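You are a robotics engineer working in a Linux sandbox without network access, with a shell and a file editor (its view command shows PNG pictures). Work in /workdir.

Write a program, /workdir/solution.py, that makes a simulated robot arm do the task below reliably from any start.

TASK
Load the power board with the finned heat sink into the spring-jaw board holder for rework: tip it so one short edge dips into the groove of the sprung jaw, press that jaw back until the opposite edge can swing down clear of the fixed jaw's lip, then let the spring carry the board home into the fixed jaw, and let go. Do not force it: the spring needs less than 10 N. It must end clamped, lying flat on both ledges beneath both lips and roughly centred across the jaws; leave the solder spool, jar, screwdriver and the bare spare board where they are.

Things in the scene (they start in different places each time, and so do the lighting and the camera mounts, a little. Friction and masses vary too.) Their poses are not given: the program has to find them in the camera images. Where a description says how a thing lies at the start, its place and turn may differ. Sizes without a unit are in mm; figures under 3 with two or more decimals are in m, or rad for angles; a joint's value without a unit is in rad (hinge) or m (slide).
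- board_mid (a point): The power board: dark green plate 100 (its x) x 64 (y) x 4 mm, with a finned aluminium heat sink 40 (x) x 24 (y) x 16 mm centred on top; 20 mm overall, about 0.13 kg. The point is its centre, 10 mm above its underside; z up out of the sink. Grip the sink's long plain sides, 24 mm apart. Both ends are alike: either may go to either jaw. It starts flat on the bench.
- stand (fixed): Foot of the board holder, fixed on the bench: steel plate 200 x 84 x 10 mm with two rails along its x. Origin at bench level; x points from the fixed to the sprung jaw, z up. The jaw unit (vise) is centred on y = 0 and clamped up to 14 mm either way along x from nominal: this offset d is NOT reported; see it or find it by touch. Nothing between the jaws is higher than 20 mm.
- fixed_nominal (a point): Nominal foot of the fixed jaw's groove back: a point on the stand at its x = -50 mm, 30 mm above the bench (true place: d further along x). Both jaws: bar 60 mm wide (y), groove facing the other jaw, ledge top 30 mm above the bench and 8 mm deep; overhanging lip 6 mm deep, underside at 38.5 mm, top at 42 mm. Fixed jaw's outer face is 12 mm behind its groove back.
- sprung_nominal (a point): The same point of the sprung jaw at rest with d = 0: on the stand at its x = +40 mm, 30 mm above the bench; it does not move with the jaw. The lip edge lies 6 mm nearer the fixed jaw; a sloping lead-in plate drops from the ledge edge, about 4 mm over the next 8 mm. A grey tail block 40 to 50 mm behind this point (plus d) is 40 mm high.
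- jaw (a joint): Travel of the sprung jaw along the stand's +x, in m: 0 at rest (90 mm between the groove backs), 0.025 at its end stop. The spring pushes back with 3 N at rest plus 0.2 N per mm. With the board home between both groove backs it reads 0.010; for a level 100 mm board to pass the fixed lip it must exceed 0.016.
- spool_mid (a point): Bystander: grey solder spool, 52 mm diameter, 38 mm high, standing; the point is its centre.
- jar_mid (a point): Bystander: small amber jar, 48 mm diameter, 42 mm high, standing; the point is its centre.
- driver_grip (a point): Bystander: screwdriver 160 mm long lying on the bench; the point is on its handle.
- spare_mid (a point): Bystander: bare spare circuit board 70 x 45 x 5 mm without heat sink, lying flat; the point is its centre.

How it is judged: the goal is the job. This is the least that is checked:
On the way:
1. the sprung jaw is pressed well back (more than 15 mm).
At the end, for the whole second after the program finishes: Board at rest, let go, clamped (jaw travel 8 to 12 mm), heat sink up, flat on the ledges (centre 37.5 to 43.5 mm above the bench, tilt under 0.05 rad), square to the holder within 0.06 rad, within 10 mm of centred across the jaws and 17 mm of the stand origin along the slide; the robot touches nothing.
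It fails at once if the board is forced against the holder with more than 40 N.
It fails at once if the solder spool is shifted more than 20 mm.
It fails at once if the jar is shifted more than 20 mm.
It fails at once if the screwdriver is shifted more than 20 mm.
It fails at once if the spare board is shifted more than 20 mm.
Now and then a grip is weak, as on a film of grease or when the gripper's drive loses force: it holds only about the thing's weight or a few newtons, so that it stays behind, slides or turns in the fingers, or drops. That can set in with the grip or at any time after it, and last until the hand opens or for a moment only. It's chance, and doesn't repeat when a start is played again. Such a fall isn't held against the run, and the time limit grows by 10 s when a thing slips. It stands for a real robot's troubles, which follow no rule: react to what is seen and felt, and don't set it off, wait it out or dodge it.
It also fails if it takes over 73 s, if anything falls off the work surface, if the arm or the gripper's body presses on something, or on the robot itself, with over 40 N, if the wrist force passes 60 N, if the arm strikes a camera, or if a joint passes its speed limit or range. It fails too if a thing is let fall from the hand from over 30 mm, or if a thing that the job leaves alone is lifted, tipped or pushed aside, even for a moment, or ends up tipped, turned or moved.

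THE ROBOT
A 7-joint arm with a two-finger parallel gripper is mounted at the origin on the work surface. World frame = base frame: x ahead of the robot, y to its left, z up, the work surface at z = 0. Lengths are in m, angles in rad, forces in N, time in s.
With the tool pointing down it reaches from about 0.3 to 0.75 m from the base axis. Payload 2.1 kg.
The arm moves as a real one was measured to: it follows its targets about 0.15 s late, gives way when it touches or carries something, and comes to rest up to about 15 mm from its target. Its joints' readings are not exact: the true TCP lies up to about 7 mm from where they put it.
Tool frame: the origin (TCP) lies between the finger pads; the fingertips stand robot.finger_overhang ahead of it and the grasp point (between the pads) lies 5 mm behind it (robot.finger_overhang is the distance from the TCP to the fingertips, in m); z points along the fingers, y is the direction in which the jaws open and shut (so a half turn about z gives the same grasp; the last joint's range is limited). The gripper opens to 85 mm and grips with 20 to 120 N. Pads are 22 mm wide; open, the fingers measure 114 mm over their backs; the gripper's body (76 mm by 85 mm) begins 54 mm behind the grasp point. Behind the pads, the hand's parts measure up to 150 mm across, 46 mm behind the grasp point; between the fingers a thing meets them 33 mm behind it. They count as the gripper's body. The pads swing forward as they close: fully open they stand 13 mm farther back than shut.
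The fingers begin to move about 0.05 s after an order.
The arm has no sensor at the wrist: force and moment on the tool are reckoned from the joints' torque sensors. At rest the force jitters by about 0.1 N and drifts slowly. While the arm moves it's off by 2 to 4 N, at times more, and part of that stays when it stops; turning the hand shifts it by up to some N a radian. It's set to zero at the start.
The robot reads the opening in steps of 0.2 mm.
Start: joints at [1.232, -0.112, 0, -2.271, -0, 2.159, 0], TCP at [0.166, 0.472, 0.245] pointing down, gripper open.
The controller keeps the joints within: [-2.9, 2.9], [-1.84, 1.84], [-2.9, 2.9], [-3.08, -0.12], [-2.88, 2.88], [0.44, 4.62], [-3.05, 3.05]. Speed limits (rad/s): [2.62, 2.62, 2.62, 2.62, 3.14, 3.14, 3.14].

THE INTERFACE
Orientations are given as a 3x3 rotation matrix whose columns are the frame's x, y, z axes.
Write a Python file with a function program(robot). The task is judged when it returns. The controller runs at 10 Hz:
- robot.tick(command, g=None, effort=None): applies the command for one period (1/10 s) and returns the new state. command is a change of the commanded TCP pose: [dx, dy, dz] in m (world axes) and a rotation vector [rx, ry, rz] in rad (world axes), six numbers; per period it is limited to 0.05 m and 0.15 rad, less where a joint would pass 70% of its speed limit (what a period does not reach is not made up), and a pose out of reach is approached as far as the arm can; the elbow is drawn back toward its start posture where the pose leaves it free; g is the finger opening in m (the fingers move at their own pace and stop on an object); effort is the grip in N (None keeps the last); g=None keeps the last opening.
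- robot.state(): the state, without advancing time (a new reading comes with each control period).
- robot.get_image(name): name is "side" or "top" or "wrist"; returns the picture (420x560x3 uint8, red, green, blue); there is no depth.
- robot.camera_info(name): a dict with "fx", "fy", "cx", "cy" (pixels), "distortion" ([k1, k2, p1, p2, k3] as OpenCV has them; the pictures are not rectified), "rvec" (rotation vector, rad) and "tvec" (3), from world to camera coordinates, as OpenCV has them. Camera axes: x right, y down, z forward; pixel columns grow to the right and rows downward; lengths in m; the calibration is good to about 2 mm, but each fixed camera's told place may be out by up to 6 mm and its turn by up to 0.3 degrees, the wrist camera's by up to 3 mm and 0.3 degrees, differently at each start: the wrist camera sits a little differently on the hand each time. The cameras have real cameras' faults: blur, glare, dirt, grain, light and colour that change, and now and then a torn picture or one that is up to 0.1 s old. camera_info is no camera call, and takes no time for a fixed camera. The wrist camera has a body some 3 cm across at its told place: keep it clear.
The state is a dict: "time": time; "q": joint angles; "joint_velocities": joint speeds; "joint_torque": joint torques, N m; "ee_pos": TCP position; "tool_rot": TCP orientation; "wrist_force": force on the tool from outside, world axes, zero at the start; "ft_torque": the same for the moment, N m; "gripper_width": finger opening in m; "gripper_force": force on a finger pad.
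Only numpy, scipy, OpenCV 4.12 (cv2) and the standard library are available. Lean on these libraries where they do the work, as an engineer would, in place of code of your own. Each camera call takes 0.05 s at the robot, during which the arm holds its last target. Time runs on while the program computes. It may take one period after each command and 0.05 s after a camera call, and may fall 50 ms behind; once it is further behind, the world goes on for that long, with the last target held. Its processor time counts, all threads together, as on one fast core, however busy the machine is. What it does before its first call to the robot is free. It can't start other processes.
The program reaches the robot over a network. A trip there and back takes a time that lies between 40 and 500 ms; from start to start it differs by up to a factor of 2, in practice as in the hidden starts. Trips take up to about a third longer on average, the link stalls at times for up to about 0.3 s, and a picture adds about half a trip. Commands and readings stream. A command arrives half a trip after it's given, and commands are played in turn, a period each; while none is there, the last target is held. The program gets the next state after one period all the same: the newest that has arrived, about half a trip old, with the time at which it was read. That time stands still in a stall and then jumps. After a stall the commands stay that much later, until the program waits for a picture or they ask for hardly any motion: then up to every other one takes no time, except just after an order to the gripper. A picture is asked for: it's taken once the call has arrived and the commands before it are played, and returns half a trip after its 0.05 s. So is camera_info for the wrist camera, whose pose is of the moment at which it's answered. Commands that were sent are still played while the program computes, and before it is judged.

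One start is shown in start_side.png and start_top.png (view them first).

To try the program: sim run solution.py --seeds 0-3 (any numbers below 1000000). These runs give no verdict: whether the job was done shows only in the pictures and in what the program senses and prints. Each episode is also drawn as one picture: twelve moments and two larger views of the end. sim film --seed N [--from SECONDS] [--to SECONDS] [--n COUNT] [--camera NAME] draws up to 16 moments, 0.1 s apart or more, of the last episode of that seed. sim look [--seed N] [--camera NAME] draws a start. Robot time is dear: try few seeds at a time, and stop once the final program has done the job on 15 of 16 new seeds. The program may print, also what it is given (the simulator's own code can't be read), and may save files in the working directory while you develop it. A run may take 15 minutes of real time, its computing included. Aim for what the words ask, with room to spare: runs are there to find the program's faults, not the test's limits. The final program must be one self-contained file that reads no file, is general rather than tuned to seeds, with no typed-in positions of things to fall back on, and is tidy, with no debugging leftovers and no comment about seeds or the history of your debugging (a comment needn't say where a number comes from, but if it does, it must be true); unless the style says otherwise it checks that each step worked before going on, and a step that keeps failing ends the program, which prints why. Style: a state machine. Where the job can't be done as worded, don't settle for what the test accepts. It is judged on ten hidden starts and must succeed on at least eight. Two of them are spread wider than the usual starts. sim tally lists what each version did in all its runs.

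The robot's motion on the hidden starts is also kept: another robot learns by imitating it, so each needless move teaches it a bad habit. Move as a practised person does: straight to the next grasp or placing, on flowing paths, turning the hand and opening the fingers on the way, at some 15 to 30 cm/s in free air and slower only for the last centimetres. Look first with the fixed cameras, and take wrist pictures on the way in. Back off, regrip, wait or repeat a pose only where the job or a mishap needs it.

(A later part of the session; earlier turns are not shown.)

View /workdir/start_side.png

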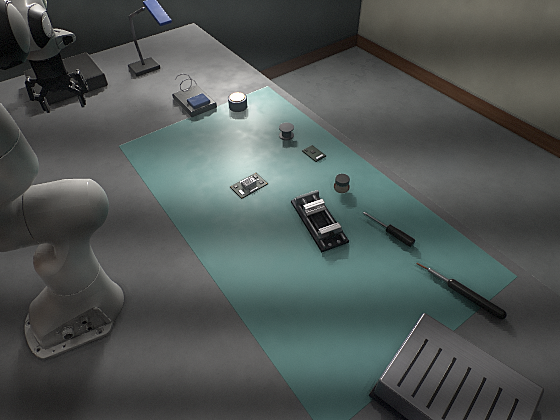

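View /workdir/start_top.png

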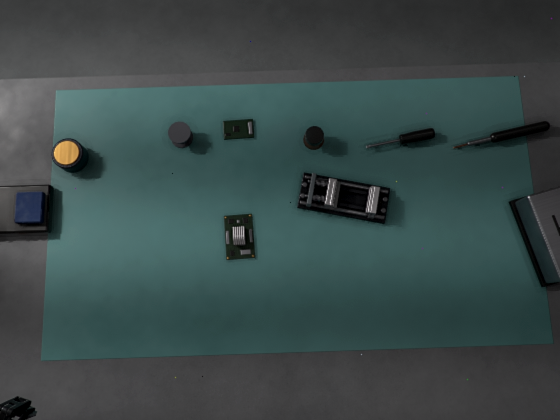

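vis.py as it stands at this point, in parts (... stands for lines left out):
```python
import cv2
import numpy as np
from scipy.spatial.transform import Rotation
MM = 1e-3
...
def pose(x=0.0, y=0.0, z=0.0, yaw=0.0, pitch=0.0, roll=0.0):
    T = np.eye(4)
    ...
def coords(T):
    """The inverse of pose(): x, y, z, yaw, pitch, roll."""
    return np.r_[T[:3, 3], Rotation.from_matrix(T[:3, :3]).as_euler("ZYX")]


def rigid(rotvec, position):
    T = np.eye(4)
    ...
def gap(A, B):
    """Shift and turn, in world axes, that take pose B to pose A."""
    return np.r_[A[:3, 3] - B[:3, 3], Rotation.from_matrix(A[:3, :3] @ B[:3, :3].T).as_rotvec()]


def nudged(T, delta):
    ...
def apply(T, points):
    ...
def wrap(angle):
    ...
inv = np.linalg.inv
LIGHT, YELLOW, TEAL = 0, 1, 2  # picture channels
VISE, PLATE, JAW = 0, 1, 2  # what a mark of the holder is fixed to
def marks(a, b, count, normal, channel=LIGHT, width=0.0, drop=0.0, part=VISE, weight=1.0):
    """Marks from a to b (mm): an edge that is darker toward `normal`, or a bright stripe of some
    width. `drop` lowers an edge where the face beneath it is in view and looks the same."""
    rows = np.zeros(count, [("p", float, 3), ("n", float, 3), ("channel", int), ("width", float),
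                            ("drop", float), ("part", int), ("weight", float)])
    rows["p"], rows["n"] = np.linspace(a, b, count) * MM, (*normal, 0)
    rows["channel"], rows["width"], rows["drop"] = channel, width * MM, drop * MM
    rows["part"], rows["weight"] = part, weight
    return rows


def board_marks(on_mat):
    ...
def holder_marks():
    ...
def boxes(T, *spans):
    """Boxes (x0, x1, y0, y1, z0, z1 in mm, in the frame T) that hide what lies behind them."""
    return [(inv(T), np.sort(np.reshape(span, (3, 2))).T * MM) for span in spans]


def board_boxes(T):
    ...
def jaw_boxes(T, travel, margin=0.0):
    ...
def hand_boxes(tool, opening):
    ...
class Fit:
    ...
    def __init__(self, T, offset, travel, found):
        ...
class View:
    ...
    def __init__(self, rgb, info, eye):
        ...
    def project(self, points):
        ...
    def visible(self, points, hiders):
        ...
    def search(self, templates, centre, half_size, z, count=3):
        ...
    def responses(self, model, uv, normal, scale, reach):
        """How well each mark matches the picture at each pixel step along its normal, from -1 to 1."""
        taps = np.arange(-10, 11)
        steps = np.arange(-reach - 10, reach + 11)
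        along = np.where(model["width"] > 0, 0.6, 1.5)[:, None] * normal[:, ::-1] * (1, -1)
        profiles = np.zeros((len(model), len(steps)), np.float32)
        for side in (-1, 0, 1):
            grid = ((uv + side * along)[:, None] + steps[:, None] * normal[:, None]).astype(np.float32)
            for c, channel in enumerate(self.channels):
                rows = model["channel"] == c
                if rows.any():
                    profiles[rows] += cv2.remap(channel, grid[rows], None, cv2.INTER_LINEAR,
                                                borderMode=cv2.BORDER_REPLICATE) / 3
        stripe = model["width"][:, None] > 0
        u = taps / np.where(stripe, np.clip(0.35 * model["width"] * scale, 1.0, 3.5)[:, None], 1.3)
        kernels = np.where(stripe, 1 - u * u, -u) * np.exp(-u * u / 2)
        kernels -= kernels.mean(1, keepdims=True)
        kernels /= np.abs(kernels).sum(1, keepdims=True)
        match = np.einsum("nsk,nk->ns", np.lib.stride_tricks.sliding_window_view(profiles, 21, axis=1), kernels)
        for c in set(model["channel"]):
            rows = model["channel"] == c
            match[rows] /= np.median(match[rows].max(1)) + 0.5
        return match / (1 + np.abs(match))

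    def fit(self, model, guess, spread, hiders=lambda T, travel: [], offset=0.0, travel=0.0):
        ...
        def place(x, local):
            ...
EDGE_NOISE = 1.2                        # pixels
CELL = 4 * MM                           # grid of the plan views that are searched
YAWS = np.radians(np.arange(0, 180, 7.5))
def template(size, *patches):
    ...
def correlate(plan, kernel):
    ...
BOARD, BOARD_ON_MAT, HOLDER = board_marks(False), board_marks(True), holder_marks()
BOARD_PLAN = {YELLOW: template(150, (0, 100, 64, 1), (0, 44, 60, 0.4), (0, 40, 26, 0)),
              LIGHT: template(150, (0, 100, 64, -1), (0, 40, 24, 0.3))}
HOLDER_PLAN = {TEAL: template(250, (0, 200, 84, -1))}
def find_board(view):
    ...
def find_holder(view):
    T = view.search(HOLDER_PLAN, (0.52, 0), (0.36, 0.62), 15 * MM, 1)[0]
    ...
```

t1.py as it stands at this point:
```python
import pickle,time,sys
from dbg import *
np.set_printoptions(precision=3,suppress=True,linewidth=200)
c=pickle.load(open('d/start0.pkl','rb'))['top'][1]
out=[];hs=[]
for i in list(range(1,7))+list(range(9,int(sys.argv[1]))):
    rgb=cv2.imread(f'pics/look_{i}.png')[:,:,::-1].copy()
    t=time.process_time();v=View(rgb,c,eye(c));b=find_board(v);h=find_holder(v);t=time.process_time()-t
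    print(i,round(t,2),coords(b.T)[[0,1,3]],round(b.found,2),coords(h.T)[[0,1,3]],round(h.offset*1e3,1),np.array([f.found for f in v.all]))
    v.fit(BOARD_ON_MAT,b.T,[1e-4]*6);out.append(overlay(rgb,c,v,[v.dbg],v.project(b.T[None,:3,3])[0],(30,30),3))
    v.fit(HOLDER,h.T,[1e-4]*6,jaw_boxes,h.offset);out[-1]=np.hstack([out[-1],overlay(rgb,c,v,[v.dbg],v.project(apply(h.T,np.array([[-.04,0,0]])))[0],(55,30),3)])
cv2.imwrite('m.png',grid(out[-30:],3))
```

```bash
cd /workdir; cat > solution.py <<'E'
"""Loads the power board into the spring-jaw holder.

The top camera finds the board and the holder; wrist pictures refine both by fitting their edges.
The board is gripped by its heat sink, tipped into the sprung jaw's groove, pressed back, swung
down behind the fixed lip and eased home. Each step is a state of Job, which checks its outcome
and names the next state.

Frames (all with z up):
  hand    at the TCP, x as the tool's; the wrist camera is on its -x side
  board   middle of the underside, x along the length; its +x edge, the nose, goes to the sprung jaw
  holder  on the bench beneath the groove back of the sprung jaw at rest, axes as the stand's
"""
from collections import Counter, namedtuple

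import cv2
import numpy as np
from numpy.linalg import inv, norm
from scipy.spatial.transform import Rotation

cv2.setNumThreads(1)
MM = 1e-3
TICK = 0.1


# ---------------------------------------------------------------------------------------- poses

def pose(x=0.0, y=0.0, z=0.0, yaw=0.0, pitch=0.0, roll=0.0):
    T = np.eye(4)
    T[:3, :3] = Rotation.from_euler("ZYX", [yaw, pitch, roll]).as_matrix()
    T[:3, 3] = x, y, z
    return T


def coords(T):
    """The inverse of pose(): x, y, z, yaw, pitch, roll."""
    return np.r_[T[:3, 3], Rotation.from_matrix(T[:3, :3]).as_euler("ZYX")]


def rigid(rotvec, position):
    T = np.eye(4)
    T[:3, :3] = cv2.Rodrigues(np.asarray(rotvec, float))[0]
    T[:3, 3] = np.ravel(position)
    return T


def gap(A, B):
    """Shift and turn, in world axes, that take pose B to pose A."""
    return np.r_[A[:3, 3] - B[:3, 3], Rotation.from_matrix(A[:3, :3] @ B[:3, :3].T).as_rotvec()]


def nudged(T, delta):
    """The pose that lies a gap() of delta from T."""
    moved = rigid(delta[3:], T[:3, 3] + delta[:3])
    moved[:3, :3] = moved[:3, :3] @ T[:3, :3]
    return moved


def apply(T, points):
    return points @ T[:3, :3].T + T[:3, 3]


def twist(T):
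    """Yaw of a pose away from the direction base-to-pose: about what the last joint has to turn."""
    return (coords(T)[3] - np.arctan2(T[1, 3], T[0, 3]) + np.pi) % (2 * np.pi) - np.pi


def unwound(T):
    """coords(), with the yaw counted the way round that the last joint can reach it."""
    c = coords(T)
    c[3] = np.arctan2(c[1], c[0]) + twist(T)
    return c


FLIP = pose(roll=np.pi)     # between the tool frame and the hand frame
HALF_TURN = pose(yaw=np.pi)
NOSE, TAIL = pose(50 * MM), pose(-50 * MM)
GRIP = pose(z=-21 * MM)     # the board in the hand: the fingertips stay a little above its plate


# ------------------------------------------------------------------ what the things look like

LIGHT, YELLOW, TEAL = 0, 1, 2   # picture channels: circuit boards stand out in YELLOW, the mat in TEAL
VISE, PLATE, JAW = 0, 1, 2      # the part of the holder that a mark moves with
EDGE_NOISE = 1.2                # pixels
CELL = 4 * MM                   # grid of the plan views that are searched
YAWS = np.radians(np.arange(0, 180, 7.5))


def marks(a, b, count, normal, channel=LIGHT, width=0.0, drop=0.0, part=VISE, weight=1.0):
    """Marks from a to b (mm): an edge that is darker toward `normal`, or a bright stripe of some
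    width. `drop` lowers an edge where the face beneath it is in view and looks the same."""
    rows = np.zeros(count, [("p", float, 3), ("n", float, 3), ("channel", int), ("width", float),
                            ("drop", float), ("part", int), ("weight", float)])
    rows["p"], rows["n"] = np.linspace(a, b, count) * MM, (*normal, 0)
    rows["channel"], rows["width"], rows["drop"] = channel, width * MM, drop * MM
    rows["part"], rows["weight"] = part, weight
    return rows


def spot(centre, **kind):
    return np.concatenate([marks(centre, centre, 2, normal, **kind) for normal in ((1, 0), (0, 1))])


def board_marks(on_mat):
    """The plate's outline and its four gold corner pads."""
    rows = []
    for s in (-1, 1):
        end = (50 * s, -21, 4), (50 * s, 21, 4)
        rows.append(marks(*end, 15, (s, 0), YELLOW, drop=2))
        if on_mat:
            rows.append(marks(*end, 9, (-s, 0), drop=4, weight=0.5))
        for t in (-1, 1):
            side = (20 * t, 32 * s, 4), (40 * t, 32 * s, 4)
            rows += [marks(*side, 7, (0, s), YELLOW, drop=2), spot((46 * t, 28 * s, 4), channel=YELLOW, width=6)]
            if on_mat:
                rows.append(marks(*side, 5, (0, -s), drop=4, weight=0.5))
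    return np.concatenate(rows)


def holder_marks():
    rows = [marks((-102, -22, 42), (-102, 22, 42), 16, (-1, 0)),                            # fixed jaw
            marks((-82, -22, 30), (-82, 22, 30), 8, (1, 0), weight=0.2),
            marks((-16, -22, 26), (-16, 22, 26), 8, (-1, 0), part=JAW, weight=0.4),         # sprung jaw
            marks((12, -24, 42), (12, 24, 42), 14, (1, 0), part=JAW),
            marks((45, -28, 40), (45, 28, 40), 16, (1, 0), width=10, weight=0.5)]           # tail block
    for s in (-1, 1):
        rows += [marks((-99, 30 * s, 42), (-87, 30 * s, 42), 4, (0, s), weight=0.5),        # jaw ends
                 marks((-3, 30 * s, 42), (9, 30 * s, 42), 4, (0, s), part=JAW, weight=0.5),
                 marks((-120, 30 * s, 16), (-20, 30 * s, 16), 12, (0, 1), width=7, part=PLATE, weight=0.3),  # rails
                 spot((-122, 14 * s, 13), width=11, part=PLATE)]                            # bolts
        for channel in (LIGHT, TEAL):                                                       # foot plate
            plate = dict(channel=channel, drop=10, part=PLATE, weight=0.6)
            rows += [marks((-125, 42 * s, 10), (65, 42 * s, 10), 20, (0, -s), **plate),
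                     marks((100 * s - 30, -36, 10), (100 * s - 30, 36, 10), 7, (-s, 0), **plate)]
    return np.concatenate(rows)


def template(size, *patches):
    """Plan views, at each of YAWS, of centred patches (length, width in mm, level) and a rim round the first."""
    n = int(size * MM / CELL) | 1
    y, x = (np.mgrid[:4 * n, :4 * n] - (4 * n - 1) / 2) * CELL / MM / 4
    turned = []
    for yaw in YAWS:
        u, v = np.abs(x * np.cos(yaw) + y * np.sin(yaw)), np.abs(y * np.cos(yaw) - x * np.sin(yaw))
        area = (u < patches[0][0] / 2 + 14) & (v < patches[0][1] / 2 + 14)
        levels = np.zeros(u.shape)
        for length, width, level in patches:
            levels[(u < length / 2) & (v < width / 2)] = level
        small = cv2.resize((levels - levels[area].mean()) * area, (n, n), interpolation=cv2.INTER_AREA)
        turned.append((small / norm(small)).astype(np.float32))
    return turned


BOARD, BOARD_ON_MAT, HOLDER = board_marks(False), board_marks(True), holder_marks()
BOARD_PLAN = {YELLOW: template(150, (100, 64, 1), (44, 60, 0.4), (40, 26, 0))}
BOARD_ON_MAT_PLAN = {**BOARD_PLAN, LIGHT: template(150, (100, 64, -1), (40, 24, 0.3))}
HOLDER_PLAN = {TEAL: template(250, (200, 84, -1))}


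def boxes(T, *spans):
    """Boxes (x0, x1, y0, y1, z0, z1 in mm, in the frame T) that hide what lies behind them."""
    return [(inv(T), np.sort(np.reshape(span, (3, 2))).T * MM) for span in spans]


def sink_boxes(T):
    return boxes(T, (-21, 21, -13, 13, 4, 21))


def board_boxes(T):
    return boxes(T, (-52, 52, -34, 34, 0, 4)) + sink_boxes(T)


def jaw_boxes(T, travel):
    x = travel / MM
    return boxes(T, (-102, -84, -30, 30, 38.5, 41.5), (x - 6, x + 12, -30, 30, 38.5, 41.5), (40, 50, -36, 36, 10, 39.5))


def hand_boxes(hand, opening):
    y = opening / MM / 2
    tip = -15 + 13 * (y / 42.5) ** 2
    spans = [(-19, 19, -45, 45, 67, 140)]
    for s in (-1, 1):
        spans += [(-12, 12, s * (y - 1), s * (y + 15), tip, tip + 45),
                  (-19, 19, s * (y - 3), s * (y + 42), tip + 54, tip + 90)]
    return boxes(hand, *spans)


# --------------------------------------------------------------------------------------- seeing

Fit = namedtuple("Fit", "T offset travel found")  # pose, vise offset, jaw travel, share of the marks found


def correlate(plan, kernels):
    """Normalised correlations that do not favour featureless places."""
    shape = kernels[0].shape
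    variance = np.maximum(cv2.blur(plan * plan, shape) - cv2.blur(plan, shape) ** 2, 0)
    strength = shape[0] * np.sqrt(variance + 0.3 * variance.mean() + 1e-3)
    return np.array([cv2.filter2D(plan, -1, kernel) for kernel in kernels]) / strength


class View:
    """One picture from a camera at the pose `eye`, undistorted and split into channels."""

    def __init__(self, rgb, info, eye, hiders=()):
        K = np.array([[info["fx"], 0, info["cx"]], [0, info["fy"], info["cy"]], [0, 0, 1]])
        self.focal, self.P, self.eye, self.hiders = K[0, 0], K @ inv(eye)[:3], eye[:3, 3], list(hiders)
        if np.any(info["distortion"]):
            rgb = cv2.undistort(rgb, K, np.asarray(info["distortion"]))
        red, green, blue = cv2.split(cv2.GaussianBlur(rgb.astype(np.float32), (0, 0), 0.7))
        r, g, b = red[::6, ::6], green[::6, ::6], blue[::6, ::6] + 1
        mat = (g > 1.1 * r) & (g < 250)
        balance = float(np.median(g[mat] / b[mat])) if mat.sum() > 50 else 1.0
        self.channels = [(red + green + blue) / 3, green - balance * blue, green - red]

    def project(self, points):
        h = points @ self.P[:, :3].T + self.P[:, 3]
        return h[:, :2] / h[:, 2:]

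    def visible(self, points, hiders):
        uv = self.project(points)
        seen = np.all((uv > 6) & (uv < np.array(self.channels[0].shape[::-1]) - 7), axis=1)
        for to_box, span in self.hiders + hiders:
            start = apply(to_box, self.eye)
            t = (span[:, None] - start) / (apply(to_box, points) - start + 1e-12)
            enter, leave = t.min(0).max(1), t.max(0).min(1)
            seen &= ~((enter < leave) & (enter < 0.998) & (leave > 0))
        return seen

    def search(self, templates, centre, half_size, z, count):
        """The best level poses at height z, round a centre, of a thing given as templates by channel."""
        corner = np.asarray(centre[:2]) - half_size
        to_picture = self.P @ np.array([[CELL, 0, corner[0]], [0, CELL, corner[1]], [0, 0, z], [0, 0, 1]])
        size = tuple((2 * np.asarray(half_size) / CELL).astype(int))
        scores = 0
        for c, kernels in templates.items():
            smooth = cv2.GaussianBlur(self.channels[c], (0, 0), 0.4 * self.focal * CELL / (self.eye[2] - z))
            plan = cv2.warpPerspective(smooth, to_picture, size, flags=cv2.INTER_LINEAR | cv2.WARP_INVERSE_MAP,
                                       borderValue=float(np.median(smooth[::8, ::8])))
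            scores = scores + correlate(plan, kernels)
        best, poses = scores.max(0), []
        for _ in range(count):
            row, col = np.unravel_index(best.argmax(), best.shape)
            poses.append(pose(*(corner + CELL * np.array([col, row])), z, YAWS[scores[:, row, col].argmax()]))
            cv2.circle(best, (int(col), int(row)), 10, -9.0, -1)
        return poses

    def responses(self, model, uv, normal, scale, reach):
        """How well each mark matches the picture at each pixel step along its normal, from -1 to 1."""
        taps, steps = np.arange(-10, 11), np.arange(-reach - 10, reach + 11)
        stripe = model["width"][:, None] > 0
        u = taps / np.where(stripe, np.clip(0.35 * model["width"] * scale, 1.0, 5.0)[:, None], 1.3)
        kernels = np.where(stripe, 1 - u * u, -u) * np.exp(-u * u / 2)
        kernels -= kernels.mean(1, keepdims=True)
        kernels /= np.abs(kernels).sum(1, keepdims=True)
        along = np.where(stripe, 0.6, 1.5) * normal[:, ::-1] * (1, -1)
        match = np.zeros((len(model), 2 * reach + 1))
        for c in set(model["channel"]):
            rows = model["channel"] == c
            line = uv[rows, None] + steps[:, None] * normal[rows, None]
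            profiles = sum(cv2.remap(self.channels[c], (line + side * along[rows, None]).astype(np.float32), None,
                                     cv2.INTER_LINEAR, borderMode=cv2.BORDER_REPLICATE) for side in (-1, 0, 1)) / 3
            windows = np.lib.stride_tricks.sliding_window_view(profiles, len(taps), axis=1)
            raw = np.einsum("nsk,nk->ns", windows, kernels[rows])
            match[rows] = raw / (np.abs(raw) + np.abs(np.median(raw.max(1))) + 0.5)
        return match

    def fit(self, model, guess, spread, hiders=lambda T, travel: [], offset=0.0, travel=0.0):
        """Fits a thing's marks to the picture. `spread` tells how far the guess may be out: along (mm) and
        about (mrad) the thing's own x, y, z and, for the holder, in vise offset and jaw travel (mm).
        A last unknown is how many pixels bright areas bleed into dark ones."""
        spread = np.r_[np.r_[spread, 1e-3, 1e-3][:8] * 1e-3, 0.8]
        slides = np.stack([-1.0 * (model["part"] == PLATE), 1.0 * (model["part"] == JAW)], 1)
        outward = np.sign(np.sum((model["p"] - model["p"].mean(0)) * model["n"], 1))
        bleeds = (model["channel"] == LIGHT) & (model["width"] == 0)
        x = np.zeros(9)

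        def place(x, local):
            T = guess @ rigid(x[3:6], x[:3])
            return T, apply(T, local + np.outer(slides @ (x[6:8] + (offset, travel)), (1, 0, 0)))

        scale = self.focal / norm(guess[:3, 3] - self.eye)
        wide = int(np.clip(2.5 * scale * spread[:2].max(), 5, 40))
        for stage, reach in enumerate((wide, min(wide, 14), min(wide, 8), 5, 4)):
            T, points = place(x, model["p"])
            normals = model["n"] @ T[:3, :3].T
            face_seen = outward * np.sum((self.eye - points) * normals, 1) > 0
            local = model["p"] - np.outer(face_seen * model["drop"], (0, 0, 1))
            seen = self.visible(points, hiders(T, travel + x[7]))
            if seen.sum() < 12:
                return Fit(guess, offset, travel, 0.0)
            points, normals, weight = place(x, local)[1][seen], normals[seen], model["weight"][seen]
            uv = self.project(points)
            tangent = self.project(points + MM * np.cross(T[:3, 2], normals)) - uv
            normal = tangent[:, ::-1] * (1, -1) / norm(tangent, axis=1, keepdims=True)
            normal *= np.sign(np.sum((self.project(points + MM * normals) - uv) * normal, 1, keepdims=True))
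            match = self.responses(model[seen], uv + x[8] * bleeds[seen, None] * normal, normal, scale, reach)
            if stage == 0:
                move = common_shift(match, normal, weight)
            else:
                move, strength = nearest_peaks(match)
                weight = weight * np.clip(strength / 0.4, 0, 1) ** 2
            slopes = np.column_stack([np.sum((self.project(place(x + e, local)[1][seen]) - uv) * normal, 1) / 1e-5
                                      for e in np.eye(9)[:8] * 1e-5] + [bleeds[seen]])
            change = np.zeros(9)
            for noise in np.maximum(np.array([1.0, 0.6, 0.35, 0.25]) * reach, 1.5):
                trust = weight / (1 + ((move - slopes @ change) / noise) ** 2) ** 2 / EDGE_NOISE ** 2
                change = np.linalg.solve(slopes.T @ (trust[:, None] * slopes) + np.diag(spread ** -2),
                                         slopes.T @ (trust * move) - x / spread ** 2)
            x += change
        hit = (np.abs(move - slopes @ change) < 1.5) & (strength > 0.2)
        found = np.average(hit, weights=np.sqrt(model["weight"][seen]))
        return Fit(place(x, local)[0], offset + x[6], travel + x[7], found)


def common_shift(match, normal, weight):
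    """Each mark's part, along its normal, of the one shift in the picture that suits them all best."""
    reach = match.shape[1] // 2
    shifts = np.mgrid[-reach:reach + 1:2, -reach:reach + 1:2].reshape(2, -1).T
    index = np.clip(np.rint(shifts @ normal.T).astype(int) + reach, 0, 2 * reach)
    lenient = match + cv2.dilate(match, np.ones((1, 1 + 2 * (reach // 8))))
    votes = lenient[np.arange(len(match)), index] @ np.sqrt(weight)
    return normal @ shifts[(votes * np.exp(-0.2 * (shifts ** 2).sum(1) / reach ** 2)).argmax()]


def nearest_peaks(match):
    """Each mark's way, in pixels along its normal, to a good match nearby, and how good that is."""
    reach = match.shape[1] // 2
    steps = np.arange(-reach, reach + 1)
    peak = (match * np.exp(-0.3 * (steps / reach) ** 2))[:, 1:-1].argmax(1) + 1
    before, top, after = (match[np.arange(len(match)), peak + i] for i in (-1, 0, 1))
    return steps[peak] + np.clip((after - before) / np.maximum(2 * (2 * top - before - after), 1e-6), -1, 1), top


def best_of(fits):
    return max(fits, key=lambda fit: fit.found)


WORKSPACE = (0.52, 0.0), (0.36, 0.62)   # centre and half size of what the arm reaches in front of it


def find_board(view):
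    return best_of(view.fit(BOARD_ON_MAT, T @ pose(z=-4 * MM), (5, 5, 0.1, 1, 1, 100))
                   for T in view.search(BOARD_ON_MAT_PLAN, *WORKSPACE, 4 * MM, 2))


def find_holder(view):
    """The foot plate is found by its shape; the jaws and the tail block tell which way round it lies."""
    plate = view.search(HOLDER_PLAN, *WORKSPACE, 15 * MM, 1)[0] @ pose(z=-15 * MM)
    fits = [view.fit(HOLDER, plate @ turn @ pose(30 * MM + offset), (5, 5, 0.1, 1, 1, 100, 8), jaw_boxes, offset)
            for turn in (np.eye(4), HALF_TURN) for offset in (-8 * MM, 8 * MM)]
    return max(fits, key=lambda fit: fit.found - 10 * max(0, abs(fit.offset) - 14 * MM))


# --------------------------------------------------------------------------------------- moving

# The arm as a joint-and-flange spring with dry friction, fitted to its measured motion.
LINKS = [(0, 0.333, 0), (0, 0, -1), (0, 0.316, 1), (0.0825, 0, 1), (-0.0825, 0.384, -1), (0, 0, 1), (0.088, 0, 1)]
FLANGE = 0.107
JOINT_STIFFNESS, FLANGE_STIFFNESS = np.diag([40.0, 30, 50, 25, 35, 25, 10]), np.diag([1000.0] * 3 + [17.0] * 3)
JOINT_DAMPING, FLANGE_DAMPING = np.diag([4.0, 6, 5, 5, 3, 2, 1]), np.diag([60.0] * 3 + [2.5] * 3)
FRICTION = np.array([0.6, 1.8, 0.5, 1.3, 0.8, 0.75, 0.35])
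STEERED = GRIP @ NOSE   # the point of the hand whose errors are corrected
FREE = np.array([0.5, 0.5, 0.5, 4, 4, 4]) * 1e-3        # errors left alone: along and about the hand's heading,
ON_LEDGE = np.array([0.5, 1.0, 4.0, 15, 4, 10]) * 1e-3  # its left and the vertical
CLAMPED = np.array([2.5, 1.0, 4.0, 15, 8, 20]) * 1e-3


def jacobians(q, point):
    """The arm's Jacobians at a point of the hand and at the flange."""
    T, axes, origins = np.eye(4), [], []
    for (a, d, quarter_turns), angle in zip(LINKS, q):
        T = T @ rigid((quarter_turns * np.pi / 2, 0, 0), (a, 0, 0)) @ rigid((0, 0, angle), (0, 0, d))
        axes.append(T[:3, 2])
        origins.append(T[:3, 3])
    return [np.hstack([np.cross(axes, p - np.array(origins)), axes]).T
            for p in (point, origins[-1] + FLANGE * axes[-1])]


class Mishap(Exception):
    """Breaks off a state; its arguments are the next state and the reason."""


class Arm:
    """Plays overlapping smooth legs of the hand. Friction, drag and expected loads are fed forward;
    the error that remains is learnt from the readings, allowing for how late they are."""

    def __init__(self, robot):
        self.robot = robot
        self.state = robot.state()
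        self.sent = self.hand
        self.lens = robot.camera_info("wrist")
        self.mount = inv(self.hand) @ inv(rigid(self.lens["rvec"], self.lens["tvec"]))
        trip = np.clip(robot.state()["time"] - self.state["time"], 0.15, 0.4)
        self.lag = int(round((trip + 0.14) / TICK))
        self.ref = np.r_[unwound(self.hand), 0, 0]  # pose, then the push (N) of the nose forward and down
        self.plan = np.zeros((0, 8))                # the changes of ref in the coming periods
        self.bias, self.rub = np.zeros(6), np.zeros(7)
        self.past = [(self.hand @ STEERED, self.bias)]
        self.slack, self.opening, self.watch = FREE, None, None
        self.tare = np.zeros(3)

    @property
    def hand(self):
        T = np.eye(4)
        T[:3, :3], T[:3, 3] = self.state["tool_rot"], self.state["ee_pos"]
        return T @ FLIP

    @property
    def goal(self):
        return pose(*(self.ref + self.plan.sum(0))[:6])

    @property
    def force(self):
        return self.state["wrist_force"] - self.tare

    def go(self, goal, least, blend=0.0, push=(0, 0)):
        """Adds a leg of at least `least` seconds and plays all but the share `blend` of it."""
        change = np.r_[unwound(goal), push] - self.ref - self.plan.sum(0)
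        count = int(np.ceil(max(least, norm(change[:3]) / 0.2, norm(change[3:6]) / 0.8) / TICK - 1e-6))
        u = np.linspace(0, 1, count + 1)
        self.plan = np.pad(self.plan, ((0, max(0, count - len(self.plan))), (0, 0)))
        self.plan[:count] += np.outer(np.diff(u * u * (3 - 2 * u)), change)
        for _ in range(round(count * (1 - blend))):
            self.step()

    def brake(self):
        self.plan = self.plan[:3] * np.array([0.7, 0.4, 0.15])[:len(self.plan), None]

    def until(self, condition, patience):
        for _ in range(round(patience / TICK)):
            if condition():
                return True
            self.step()
        return condition()

    def step(self):
        if len(self.plan):
            self.ref, self.plan = self.ref + self.plan[0], self.plan[1:]
        aim = pose(*self.ref[:6]) @ STEERED
        heading = np.kron(np.eye(2), pose(yaw=self.ref[3])[:3, :3])
        motion = gap(aim, self.past[-1][0])
        correction = self.correction(heading)
        self.bias = self.bias + correction
        self.past = self.past[-11:] + [(aim, self.bias)]

        J, Jf = jacobians(self.state["q"], (self.hand @ STEERED)[:3, 3])
        to_joints = np.linalg.pinv(J)
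        self.rub = np.clip(self.rub + to_joints @ (motion + correction) / 0.003, -1, 1)
        torque = (0.7 * FRICTION * self.rub
                  + 0.5 * (JOINT_DAMPING + Jf.T @ FLANGE_DAMPING @ Jf) @ to_joints @ motion / TICK
                  + J.T @ heading @ (self.ref[6], 0, -self.ref[7], 0, 0, 0))
        lead = J @ np.linalg.solve(JOINT_STIFFNESS + Jf.T @ FLANGE_STIFFNESS @ Jf, torque)

        command = gap(nudged(aim, self.bias + lead) @ inv(STEERED), self.sent)
        command /= max(1, norm(command[:3]) / 0.045, norm(command[3:]) / 0.14)
        self.sent = nudged(self.sent, command)
        self.last_time = self.state["time"]
        self.state = self.robot.tick(command, self.opening, GRIP_FORCE)
        if self.watch:
            self.watch()

    last_time = -1.0

    def correction(self, heading):
        """A share of the error that earlier corrections, still on their way, will not remove."""
        if self.state["time"] <= self.last_time:
            return np.zeros(6)
        early, (aim, bias), late = (self.past[max(0, len(self.past) - 1 - self.lag + i)] for i in (-1, 0, 1))
        speed = np.abs(gap(late[0], early[0])) / (2 * TICK)
        error = heading.T @ (gap(aim, self.hand @ STEERED) - (self.bias - bias))
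        doubt = self.slack + 0.08 * np.repeat([norm(speed[:3]), norm(speed[3:])], 3)
        error = np.sign(error) * np.clip(np.abs(error) - doubt, 0, [0.006] * 3 + [0.03] * 3)
        gain = 0.35 / (1 + (norm(speed[:3]) / 0.08) ** 2 + (norm(speed[3:]) / 0.4) ** 2)
        limit = np.array([0.015] * 3 + [0.06] * 3)
        return np.clip(self.bias + gain * heading @ error, -limit, limit) - self.bias

    def look(self):
        """A wrist picture, taken as the hand comes to rest."""
        self.until(lambda: not len(self.plan), 5)
        self.step()
        rgb = self.robot.get_image("wrist")
        self.state = self.robot.state()
        self.past = self.past[-1:]
        return View(rgb, self.lens, self.hand @ self.mount, hand_boxes(self.hand, self.state["gripper_width"]))


# -------------------------------------------------------------------------------------- the job

GRIP_FORCE = 80.0
OPEN = 46 * MM
LEDGE, LIP_TOP = 30 * MM, 42 * MM
TIPPED = 0.26           # pitch at which the nose enters the groove while the tail clears the fixed lip
PRESSED = 21 * MM       # jaw travel for the swing: between the 16 mm needed and the end stop
HOME = 10 * MM
GOOD_FIT = 0.55
TRIES = 5               # of any one state
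TIME_LIMIT = 70.0


def spring(travel):
    return 3.0 + 200.0 * travel


class Job:
    def __init__(self, robot):
        self.robot, self.arm = robot, Arm(robot)
        self.board = self.holder = self.offset = None   # world poses, and the vise's offset on the stand
        self.grip = GRIP                                # the board in the hand
        self.on_bench = True

    def run(self):
        state, visits, reason = self.locate, Counter(), "nothing went wrong"
        while state:
            visits[state] += 1
            if visits[state] > TRIES or self.arm.state["time"] > TIME_LIMIT + 10 * (visits[self.search] > 0):
                print(f"Giving up at '{state.__name__}': {reason}.")
                return
            try:
                state = state()
            except Mishap as mishap:
                self.arm.brake()
                state, reason = mishap.args
                print(f"{self.arm.state['time']:.1f} s: {reason}; next: {state.__name__}.")
        print("The board is clamped in the holder.")

    # ---- geometry and senses

    def nose_at(self, x, z, pitch):
        """The hand pose that puts the held board's nose there in the holder's middle plane."""
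        return self.holder @ pose(x, 0, z, pitch=pitch) @ inv(self.grip @ NOSE)

    def held(self, end):
        """Where an end of the held board is now, in the holder's frame."""
        return coords(inv(self.holder) @ self.arm.hand @ self.grip @ end)

    def grasp_pose(self):
        """Of the two ways to grip the board, the one that the wrist can reach with least turning in all."""
        def turning(board):
            yaw = unwound(board)[3]
            to_holder = abs(unwound(self.holder)[3] - yaw)
            return 0.5 * abs(yaw - self.arm.ref[3]) + to_holder + 10 * (abs(twist(board)) > 2.7)
        self.board = min(self.board, self.board @ HALF_TURN, key=turning)
        return self.board @ inv(GRIP)

    def watch_grip(self):
        if self.arm.state["gripper_width"] < 16 * MM:
            raise Mishap(self.search, "the board slipped from the fingers")

    def watch_contact(self):
        self.watch_grip()
        if norm(self.arm.force) > 20:
            raise Mishap(self.set_down, "the board met more resistance than the spring gives")

    def see_board_in_hand(self, view):
        """Updates the grip from a picture; returns whether the board has moved in the fingers."""
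        hand = self.arm.hand

        def fit(guess, spread):
            return view.fit(BOARD, hand @ guess, spread, lambda T, _: sink_boxes(T))
        seen = fit(self.grip, (6, 3, 4, 8, 80, 15))
        if seen.found < GOOD_FIT:
            pads = pose(z=14 * MM)
            seen = best_of(fit(self.grip @ pads @ pose(pitch=turn) @ inv(pads), (10, 3, 8, 8, 150, 15))
                           for turn in (-0.5, -0.25, 0, 0.25, 0.5))
        if seen.found < GOOD_FIT:
            return None
        shift = coords(inv(hand @ self.grip) @ seen.T)
        moved = norm(shift[[0, 2]]) > 5 * MM or abs(shift[4]) > 0.07
        self.grip = inv(hand) @ (seen if moved else fit(self.grip, (2, 3, 2, 8, 5, 10))).T
        return moved

    def see_holder(self, view, board, spread, travel=0.0):
        hiders = board_boxes(board)
        return view.fit(HOLDER, self.holder, spread, lambda T, t: hiders + jaw_boxes(T, t), self.offset, travel)

    # ---- the states

    def locate(self):
        """Finds the board and the holder with the top camera."""
        info = self.robot.camera_info("top")
        view = View(self.robot.get_image("top"), info, inv(rigid(info["rvec"], info["tvec"])))
        board, holder = find_board(view), find_holder(view)
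        if min(board.found, holder.found) < GOOD_FIT:
            raise Mishap(self.locate, "the top camera does not show both the board and the holder")
        self.board, self.holder, self.offset = board.T, holder.T, holder.offset
        return self.approach

    def approach(self):
        """Moves above the board and measures it with the wrist camera."""
        arm = self.arm
        arm.opening = OPEN
        arm.go(self.grasp_pose() @ pose(z=50 * MM), 0.6)
        view = arm.look()
        if self.on_bench:
            seen = view.fit(BOARD_ON_MAT, self.board, (9, 9, 4, 6, 6, 60), lambda T, _: sink_boxes(T))
        else:
            seen = view.fit(BOARD, self.board, (6, 6, 6, 100, 100, 60), self.hiders_of_board)
        if seen.found < GOOD_FIT:
            raise Mishap(self.search, "the board is not where it was seen")
        if self.on_bench and self.untouched:  # the top camera's error is much the same at the holder
            self.holder = pose(*(seen.T - self.board)[:3, 3]) @ self.holder
        self.board = seen.T
        return self.grasp

    untouched = True
    travel = 0.0

    def hiders_of_board(self, T, _):
        return sink_boxes(T) + jaw_boxes(self.holder, self.travel)

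    def grasp(self):
        """Comes down over the heat sink and closes on it."""
        arm, goal = self.arm, self.grasp_pose()
        self.untouched = False
        arm.go(goal @ pose(z=(inv(goal) @ arm.goal)[2, 3]), 0.4, blend=0.75)
        arm.go(goal, 0.8)
        if not arm.until(lambda: np.all(np.abs(coords(inv(goal) @ arm.hand)[:3]) < (5 * MM, 6 * MM, 4.5 * MM)), 2.0):
            raise Mishap(self.search, "the hand did not get down to the heat sink")
        arm.opening = 0.0
        arm.until(lambda: arm.state["gripper_force"] > 20 and arm.state["gripper_width"] < 27 * MM, 1.0)
        if not 18 * MM < arm.state["gripper_width"] < 27 * MM:
            raise Mishap(self.search, "the fingers did not close on the heat sink")
        x, _, z, _, pitch, _ = coords(inv(arm.hand) @ self.board)
        self.grip = pose(x, 0, z, pitch=pitch)  # the pads square and centre the board sideways
        arm.watch = self.watch_grip
        x, y, z, yaw, _, _ = self.held(NOSE)
        if -18 * MM < x and abs(y) < 20 * MM and 24 * MM < z < 36 * MM and abs(yaw) < 0.25:
            arm.tare, arm.watch = arm.state["wrist_force"], self.watch_contact
            return self.press
        return self.carry

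    def carry(self):
        """Lifts the board and carries it, tipped, to where the camera sees the fixed jaw behind it."""
        arm = self.arm
        for end, lip, way in ((TAIL, -84 * MM, 1), (NOSE, self.travel - 6 * MM, -1)):
            x, y, z = self.held(end)[:3]
            depth = way * (lip - x)
            if -2 * MM < depth < 10 * MM and abs(y) < 60 * MM and 24 * MM < z < 37 * MM:  # beneath a lip
                arm.go(self.holder @ pose(way * (depth + 5 * MM)) @ inv(self.holder) @ arm.goal, 0.5)
        arm.go(pose(z=max(65 * MM - self.board[2, 3], 40 * MM)) @ arm.goal, 0.7, blend=0.6)
        arm.go(self.nose_at(28 * MM, 60 * MM, TIPPED), 1.2)
        return self.sight

    def sight(self):
        """Measures the holder and the board in the hand from one picture."""
        arm = self.arm
        view = arm.look()
        self.watch_grip()
        moved = self.see_board_in_hand(view)
        if moved is None:
            raise Mishap(self.sight, "the board cannot be made out in the hand")
        seen = self.see_holder(view, arm.hand @ self.grip, (8, 8, 2.5, 4, 4, 25, 4))
        if seen.found < GOOD_FIT:
            raise Mishap(self.sight, "the holder cannot be made out behind the board")
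        self.holder, self.offset = seen.T, seen.offset
        arm.tare, arm.watch = arm.state["wrist_force"], self.watch_contact
        return self.dip

    def dip(self):
        """Lowers the nose in front of the sprung lip and onto the lead-in."""
        arm = self.arm
        arm.go(self.nose_at(-15 * MM, 60 * MM, TIPPED), 0.8, blend=0.55)
        arm.go(self.nose_at(-15 * MM, LEDGE, TIPPED), 0.8, blend=0.25)
        arm.slack = ON_LEDGE
        arm.go(self.nose_at(-4 * MM, LEDGE, TIPPED), 0.6, blend=0.2, push=(0, 2))
        if not arm.until(lambda: self.held(NOSE)[2] < 35 * MM, 1.0):
            raise Mishap(self.set_down, "the nose did not get down to the groove")
        return self.press

    def press(self):
        """Presses the sprung jaw back and sees that the tail is clear of the fixed lip."""
        arm = self.arm
        arm.slack = ON_LEDGE
        x, _, _, _, pitch, _ = self.held(NOSE)
        if self.held(TAIL)[2] > LIP_TOP - 3 * MM and x < 15 * MM:
            arm.go(self.nose_at(max(x, 0), LEDGE, TIPPED - 0.02), 0.4, blend=0.5, push=(spring(0), 2))
            pitch = 0.19
        arm.go(self.nose_at(PRESSED, LEDGE, pitch), 1.0, push=(spring(PRESSED), 2))
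        arm.until(lambda: self.held(NOSE)[0] > PRESSED - 5 * MM, 1.5)
        view = arm.look()
        self.watch_grip()
        moved = self.see_board_in_hand(view)
        seen = self.see_holder(view, arm.hand @ self.grip, (4, 3, 1.5, 3, 3, 10, 2), PRESSED)
        if moved is None or seen.found < GOOD_FIT:
            raise Mishap(self.set_down, "the pressed board cannot be made out")
        self.holder = seen.T
        x, _, z = self.held(NOSE)[:3]
        if moved and x < 18 * MM:
            raise Mishap(self.set_down, "the board slid in the fingers")
        if z > 36 * MM:
            raise Mishap(self.set_down, "the nose is not in the groove")
        if x < 18.5 * MM:
            arm.go(self.nose_at(PRESSED, LEDGE, pitch), 0.4, push=(spring(PRESSED), 2))
            if not arm.until(lambda: self.held(NOSE)[0] > 18.5 * MM, 1.5):
                raise Mishap(self.set_down, "the jaw does not go back far enough")
        return self.swing

    def swing(self):
        """Swings the tail down about the nose, to the height of the fixed groove."""
        arm = self.arm
        arm.go(self.nose_at(PRESSED, LEDGE, 0.055), 0.9, push=(spring(PRESSED), 2))
        if not arm.until(lambda: self.held(TAIL)[2] < LIP_TOP - 1.5 * MM, 1.2):
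            raise Mishap(self.press, "the tail did not pass the fixed lip")
        return self.ease_home

    def ease_home(self):
        """Yields to the spring until the tail is in the fixed groove, and seats the board on both ledges."""
        arm = self.arm
        arm.go(self.nose_at(HOME, LEDGE, 0.0), 0.8, blend=0.4, push=(spring(HOME), 2))
        arm.slack = CLAMPED
        arm.go(self.nose_at(HOME, LEDGE - 2 * MM, -0.01), 0.6, push=(0, 1))
        if not arm.until(lambda: self.held(NOSE)[0] < HOME + 3.5 * MM and self.held(TAIL)[2] < LEDGE + 4 * MM, 1.5):
            raise Mishap(self.press, "the tail did not enter the fixed groove")
        return self.release

    def set_down(self):
        """Lets the spring relax and rests the board on the holder, to grip it afresh."""
        arm = self.arm
        arm.watch, arm.slack = None, CLAMPED
        x, _, z, _, pitch, _ = self.held(NOSE)
        if self.held(TAIL)[2] > LIP_TOP:
            x, pitch = min(x, (self.grip - GRIP)[0, 3] * 0 - 2 * MM), 0.16
        arm.go(self.nose_at(x, z, pitch), 0.8)
        return self.release

    def release(self):
        """Opens the fingers and draws the hand up to where it sees the whole holder."""
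        arm = self.arm
        self.board = arm.hand @ self.grip
        arm.watch, arm.opening = None, OPEN
        arm.go(arm.goal, 0.3)
        if not arm.until(lambda: arm.state["gripper_width"] > 27 * MM, 1.5):
            raise Mishap(self.release, "the fingers do not open")
        arm.slack = FREE
        arm.go(pose(z=60 * MM) @ arm.goal, 0.7, blend=0.6)
        arm.go(self.holder @ pose(-15 * MM, 0, 115 * MM), 0.6)
        return self.inspect

    def inspect(self):
        """Sees whether the jaw stands at its clamping travel with the board flat and centred in the grooves."""
        view = self.arm.look()
        seated = self.holder @ pose(HOME, 0, LEDGE) @ TAIL
        holder = best_of(self.see_holder(view, seated, (4, 4, 2, 3, 3, 10, 2, 4), travel) for travel in (0, HOME, 18 * MM))
        if holder.found < GOOD_FIT:
            raise Mishap(self.search, "the holder cannot be made out")
        self.holder, self.travel = holder.T, max(holder.travel, 0)
        board = view.fit(BOARD, self.holder @ pose(HOME, 0, LEDGE) @ TAIL, (1, 5, 3, 10, 30, 30), self.hiders_of_board)
        _, y, z, yaw, pitch, _ = coords(inv(self.holder) @ board.T)
        if (abs(self.travel - HOME) < 3 * MM and board.found > GOOD_FIT and abs(y) < 8 * MM
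                and abs(z - LEDGE) < 4 * MM and abs(yaw) < 0.05 and abs(pitch) < 0.05):
            return None
        raise Mishap(self.pick_up(view) or self.search, "the board is not seated in the holder")

    def search(self):
        """Opens the hand and looks for the board from above the place where it was last known to be."""
        arm = self.arm
        place = (arm.hand if arm.watch else self.board)[:3, 3]
        arm.watch, arm.slack, arm.opening = None, FREE, OPEN
        self.board = pose(*place[:2], 0, arm.ref[3])
        self.misses += 1
        above = self.board @ pose(40 * MM, 0, 0.07 + 0.07 * self.misses)
        arm.go(pose(z=above[2, 3] - arm.goal[2, 3]) @ arm.goal, 0.7, blend=0.6)
        arm.go(above, 0.7)
        state = self.pick_up(arm.look())
        if not state:
            raise Mishap(self.search, "the board is nowhere to be seen with its heat sink up")
        return state

    misses = 0

    def pick_up(self, view):
        """Finds the board, lying anyhow on the bench or the holder, and names the state that picks it up."""
        fits = []
        for height in (4 * MM, 22 * MM, 40 * MM):
            for T in view.search(BOARD_PLAN, self.board[:3, 3], (0.2, 0.2), height, 1):
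                fits.append(view.fit(BOARD, T @ pose(z=-4 * MM), (6, 6, 10, 200, 200, 100), self.hiders_of_board))
        seen = best_of(fits)
        if seen.found < GOOD_FIT:
            return None
        self.board, self.misses = seen.T, 0
        self.on_bench = seen.T[2, 3] - self.holder[2, 3] < 6 * MM and seen.T[2, 2] > np.cos(0.1)
        if self.on_bench:
            self.board = pose(*coords(seen.T)[:4])
        x, y, z, yaw, _, _ = coords(inv(self.grasp_pose()) @ self.arm.hand)
        return self.grasp if np.hypot(x, y) < 50 * MM and z < 80 * MM and abs(yaw) < 0.3 else self.approach


def program(robot):
    Job(robot).run()
E
cat > wrap.txt <<'E'

# ======== development logging
import pickle, os, time as _t
_LOG={'ticks':[],'pics':[],'fits':[],'ev':[]}
_cur=['']
class _Rec:
    def __init__(s,r): s.r=r;s.job=None;s.n=0
    def __getattr__(s,k): return getattr(s.r,k)
    def tick(s,c,g=None,e=None):
        j=s.job;a=j.arm
        g,e=_sabotage(s,j,g,e)
        st=s.r.tick(c,g,e)
        _LOG['ticks'].append(dict(s=st,ref=a.ref.copy(),bias=a.bias.copy(),sent=a.sent.copy(),H=j.holder,G=j.grip,tag=_cur[0],tare=a.tare));return st
    def get_image(s,n):
        im=s.r.get_image(n);_LOG['pics'].append(dict(im=im,name=n,s=s.r.state(),tag=_cur[0],info=s.r.camera_info(n) if n!='wrist' else s.job.arm.lens,mount=s.job.arm.mount,H=s.job.holder,G=s.job.grip,B=s.job.board,offset=s.job.offset));return im
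def _sabotage(s,j,g,e): return g,e
_fit=View.fit
def _f(self,model,guess,spread,*a,**k):
    r=_fit(self,model,guess,spread,*a,**k);_LOG['fits'].append(dict(pic=len(_LOG['pics'])-1,model='HOLDER' if model is HOLDER else 'BOARD' if model is BOARD else 'BOARD_ON_MAT',guess=guess,spread=spread,r=tuple(r)));return r
View.fit=_f
def _w(n):
    f=getattr(Job,n)
    def g(self):
        _cur[0]=n;_LOG['ev'].append((n,round(self.arm.state['time'],1)));return f(self)
    g.__name__=n;setattr(Job,n,g)
for _n in 'locate approach grasp carry sight dip press swing ease_home set_down release inspect search'.split(): _w(_n)
def program(robot):
    r=_Rec(robot);r.job=Job(r)
    try: r.job.run()
    finally:
        k=0
        while os.path.exists(f'd/r{k}.pkl'): k+=1
        print('log',k,'lag',r.job.arm.lag,' '.join(f'{a}@{b}' for a,b in _LOG['ev']))
        pickle.dump(_LOG,open(f'd/r{k}.pkl','wb'))
E
cat > show.py <<'E'
import pickle,sys,numpy as np,cv2
import solution as S
from solution import *
np.set_printoptions(precision=1,suppress=True,linewidth=220)
def hand(s):
    T=np.eye(4);T[:3,:3]=s['tool_rot'];T[:3,3]=s['ee_pos'];return T@FLIP
def mkview(p):
    if p['name']!='wrist': return View(p['im'],p['info'],inv(rigid(p['info']['rvec'],p['info']['tvec'])))
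    h=hand(p['s']);return View(p['im'],p['info'],h@p['mount'],hand_boxes(h,p['s']['gripper_width']))
def draw(p,fits,sc=1.5):
    v=mkview(p);i=p['info'];K=np.array([[i['fx'],0,i['cx']],[0,i['fy'],i['cy']],[0,0,1]])
    im=cv2.resize(cv2.undistort(p['im'],K,i['distortion'])[:,:,::-1],None,fx=sc,fy=sc,interpolation=cv2.INTER_CUBIC)
    for name,(T,off,tr,fd) in fits:
        m=getattr(S,name);P=apply(T,m['p']+np.outer(-off*(m['part']==PLATE)+tr*(m['part']==JAW),(1,0,0)))
        for u in v.project(P[v.visible(P,[])]): cv2.circle(im,tuple(np.rint((u+.5)*sc-.5).astype(int)),1,(0,0,255) if name=='HOLDER' else (255,0,255),-1)
    im=im[:,int(190*sc):int(450*sc)].copy();cv2.putText(im,p['tag'],(5,20),0,.6,(0,0,255),2);return im
def grid(ims,n):
    ims=list(ims)+[ims[0]*0]*(-len(ims)%n);return np.vstack([np.hstack(ims[i:i+n]) for i in range(0,len(ims),n)])
if __name__=='__main__':
  ims=[]
  for k in sys.argv[2:]:
    L=pickle.load(open(f'd/r{k}.pkl','rb'));print('== log',k)
    if 't' in sys.argv[1]:
      for t in L['ticks'][::1 if 'T' in sys.argv[1] else 2]:
        s=t['s'];h=hand(s);r=pose(*t['ref'][:6]);H=t['H']
        if t['tag'] in('approach','grasp','carry','search'): print(t['tag'][:5],round(s['time'],2),t['ref'][:3]*1e3,'err',coords(inv(r)@h)*1e3,'b',t['bias']*1e3,s['wrist_force'],round(s['gripper_width']*1e3,1),round(s['gripper_force']))
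        else: print(t['tag'][:5],round(s['time'],2),(coords(inv(H)@r@t['G']@NOSE)*1e3)[[0,2,4]],coords(inv(H)@h@t['G']@NOSE)*1e3,'b',H[:3,:3].T@t['bias'][:3]*1e3,H[:3,:3].T@t['bias'][3:]*1e3,'F',H[:3,:3].T@(s['wrist_force']-t['tare']),round(s['gripper_width']*1e3,1),round(s['gripper_force']))
    for i,p in enumerate(L['pics']):
        F=[f for f in L['fits'] if f['pic']==i];h=hand(p['s'])
        sp=norm(jacobians(p['s']['q'],h[:3,3])[0][:3]@p['s']['joint_velocities'])
        for f in F:
            if 'f' in sys.argv[1]:print(' ',p['tag'],f['model'],'v',round(sp*1e3),'d',coords(inv(f['guess'])@f['r'][0])*1e3,np.array(f['r'][1:3])*1e3,round(f['r'][3],2),*(('inhand',coords(inv(h)@f['r'][0])*1e3) if f['model']!='HOLDER' and p['name']=='wrist' else ()))
        if p['name']=='wrist':
            best={}
            for f in F:
                if f['model'] not in best or f['r'][3]>best[f['model']][3]-.03: best[f['model']]=f['r']
            ims.append(draw(p,best.items(),1.5 if len(sys.argv)<6 else 1))
  cv2.imwrite('m.png',grid(ims,4 if len(sys.argv)<6 else 8))
E
cat solution.py wrap.txt > dev.py; sim run dev.py --seeds 0; python3 show.py tf 0
```

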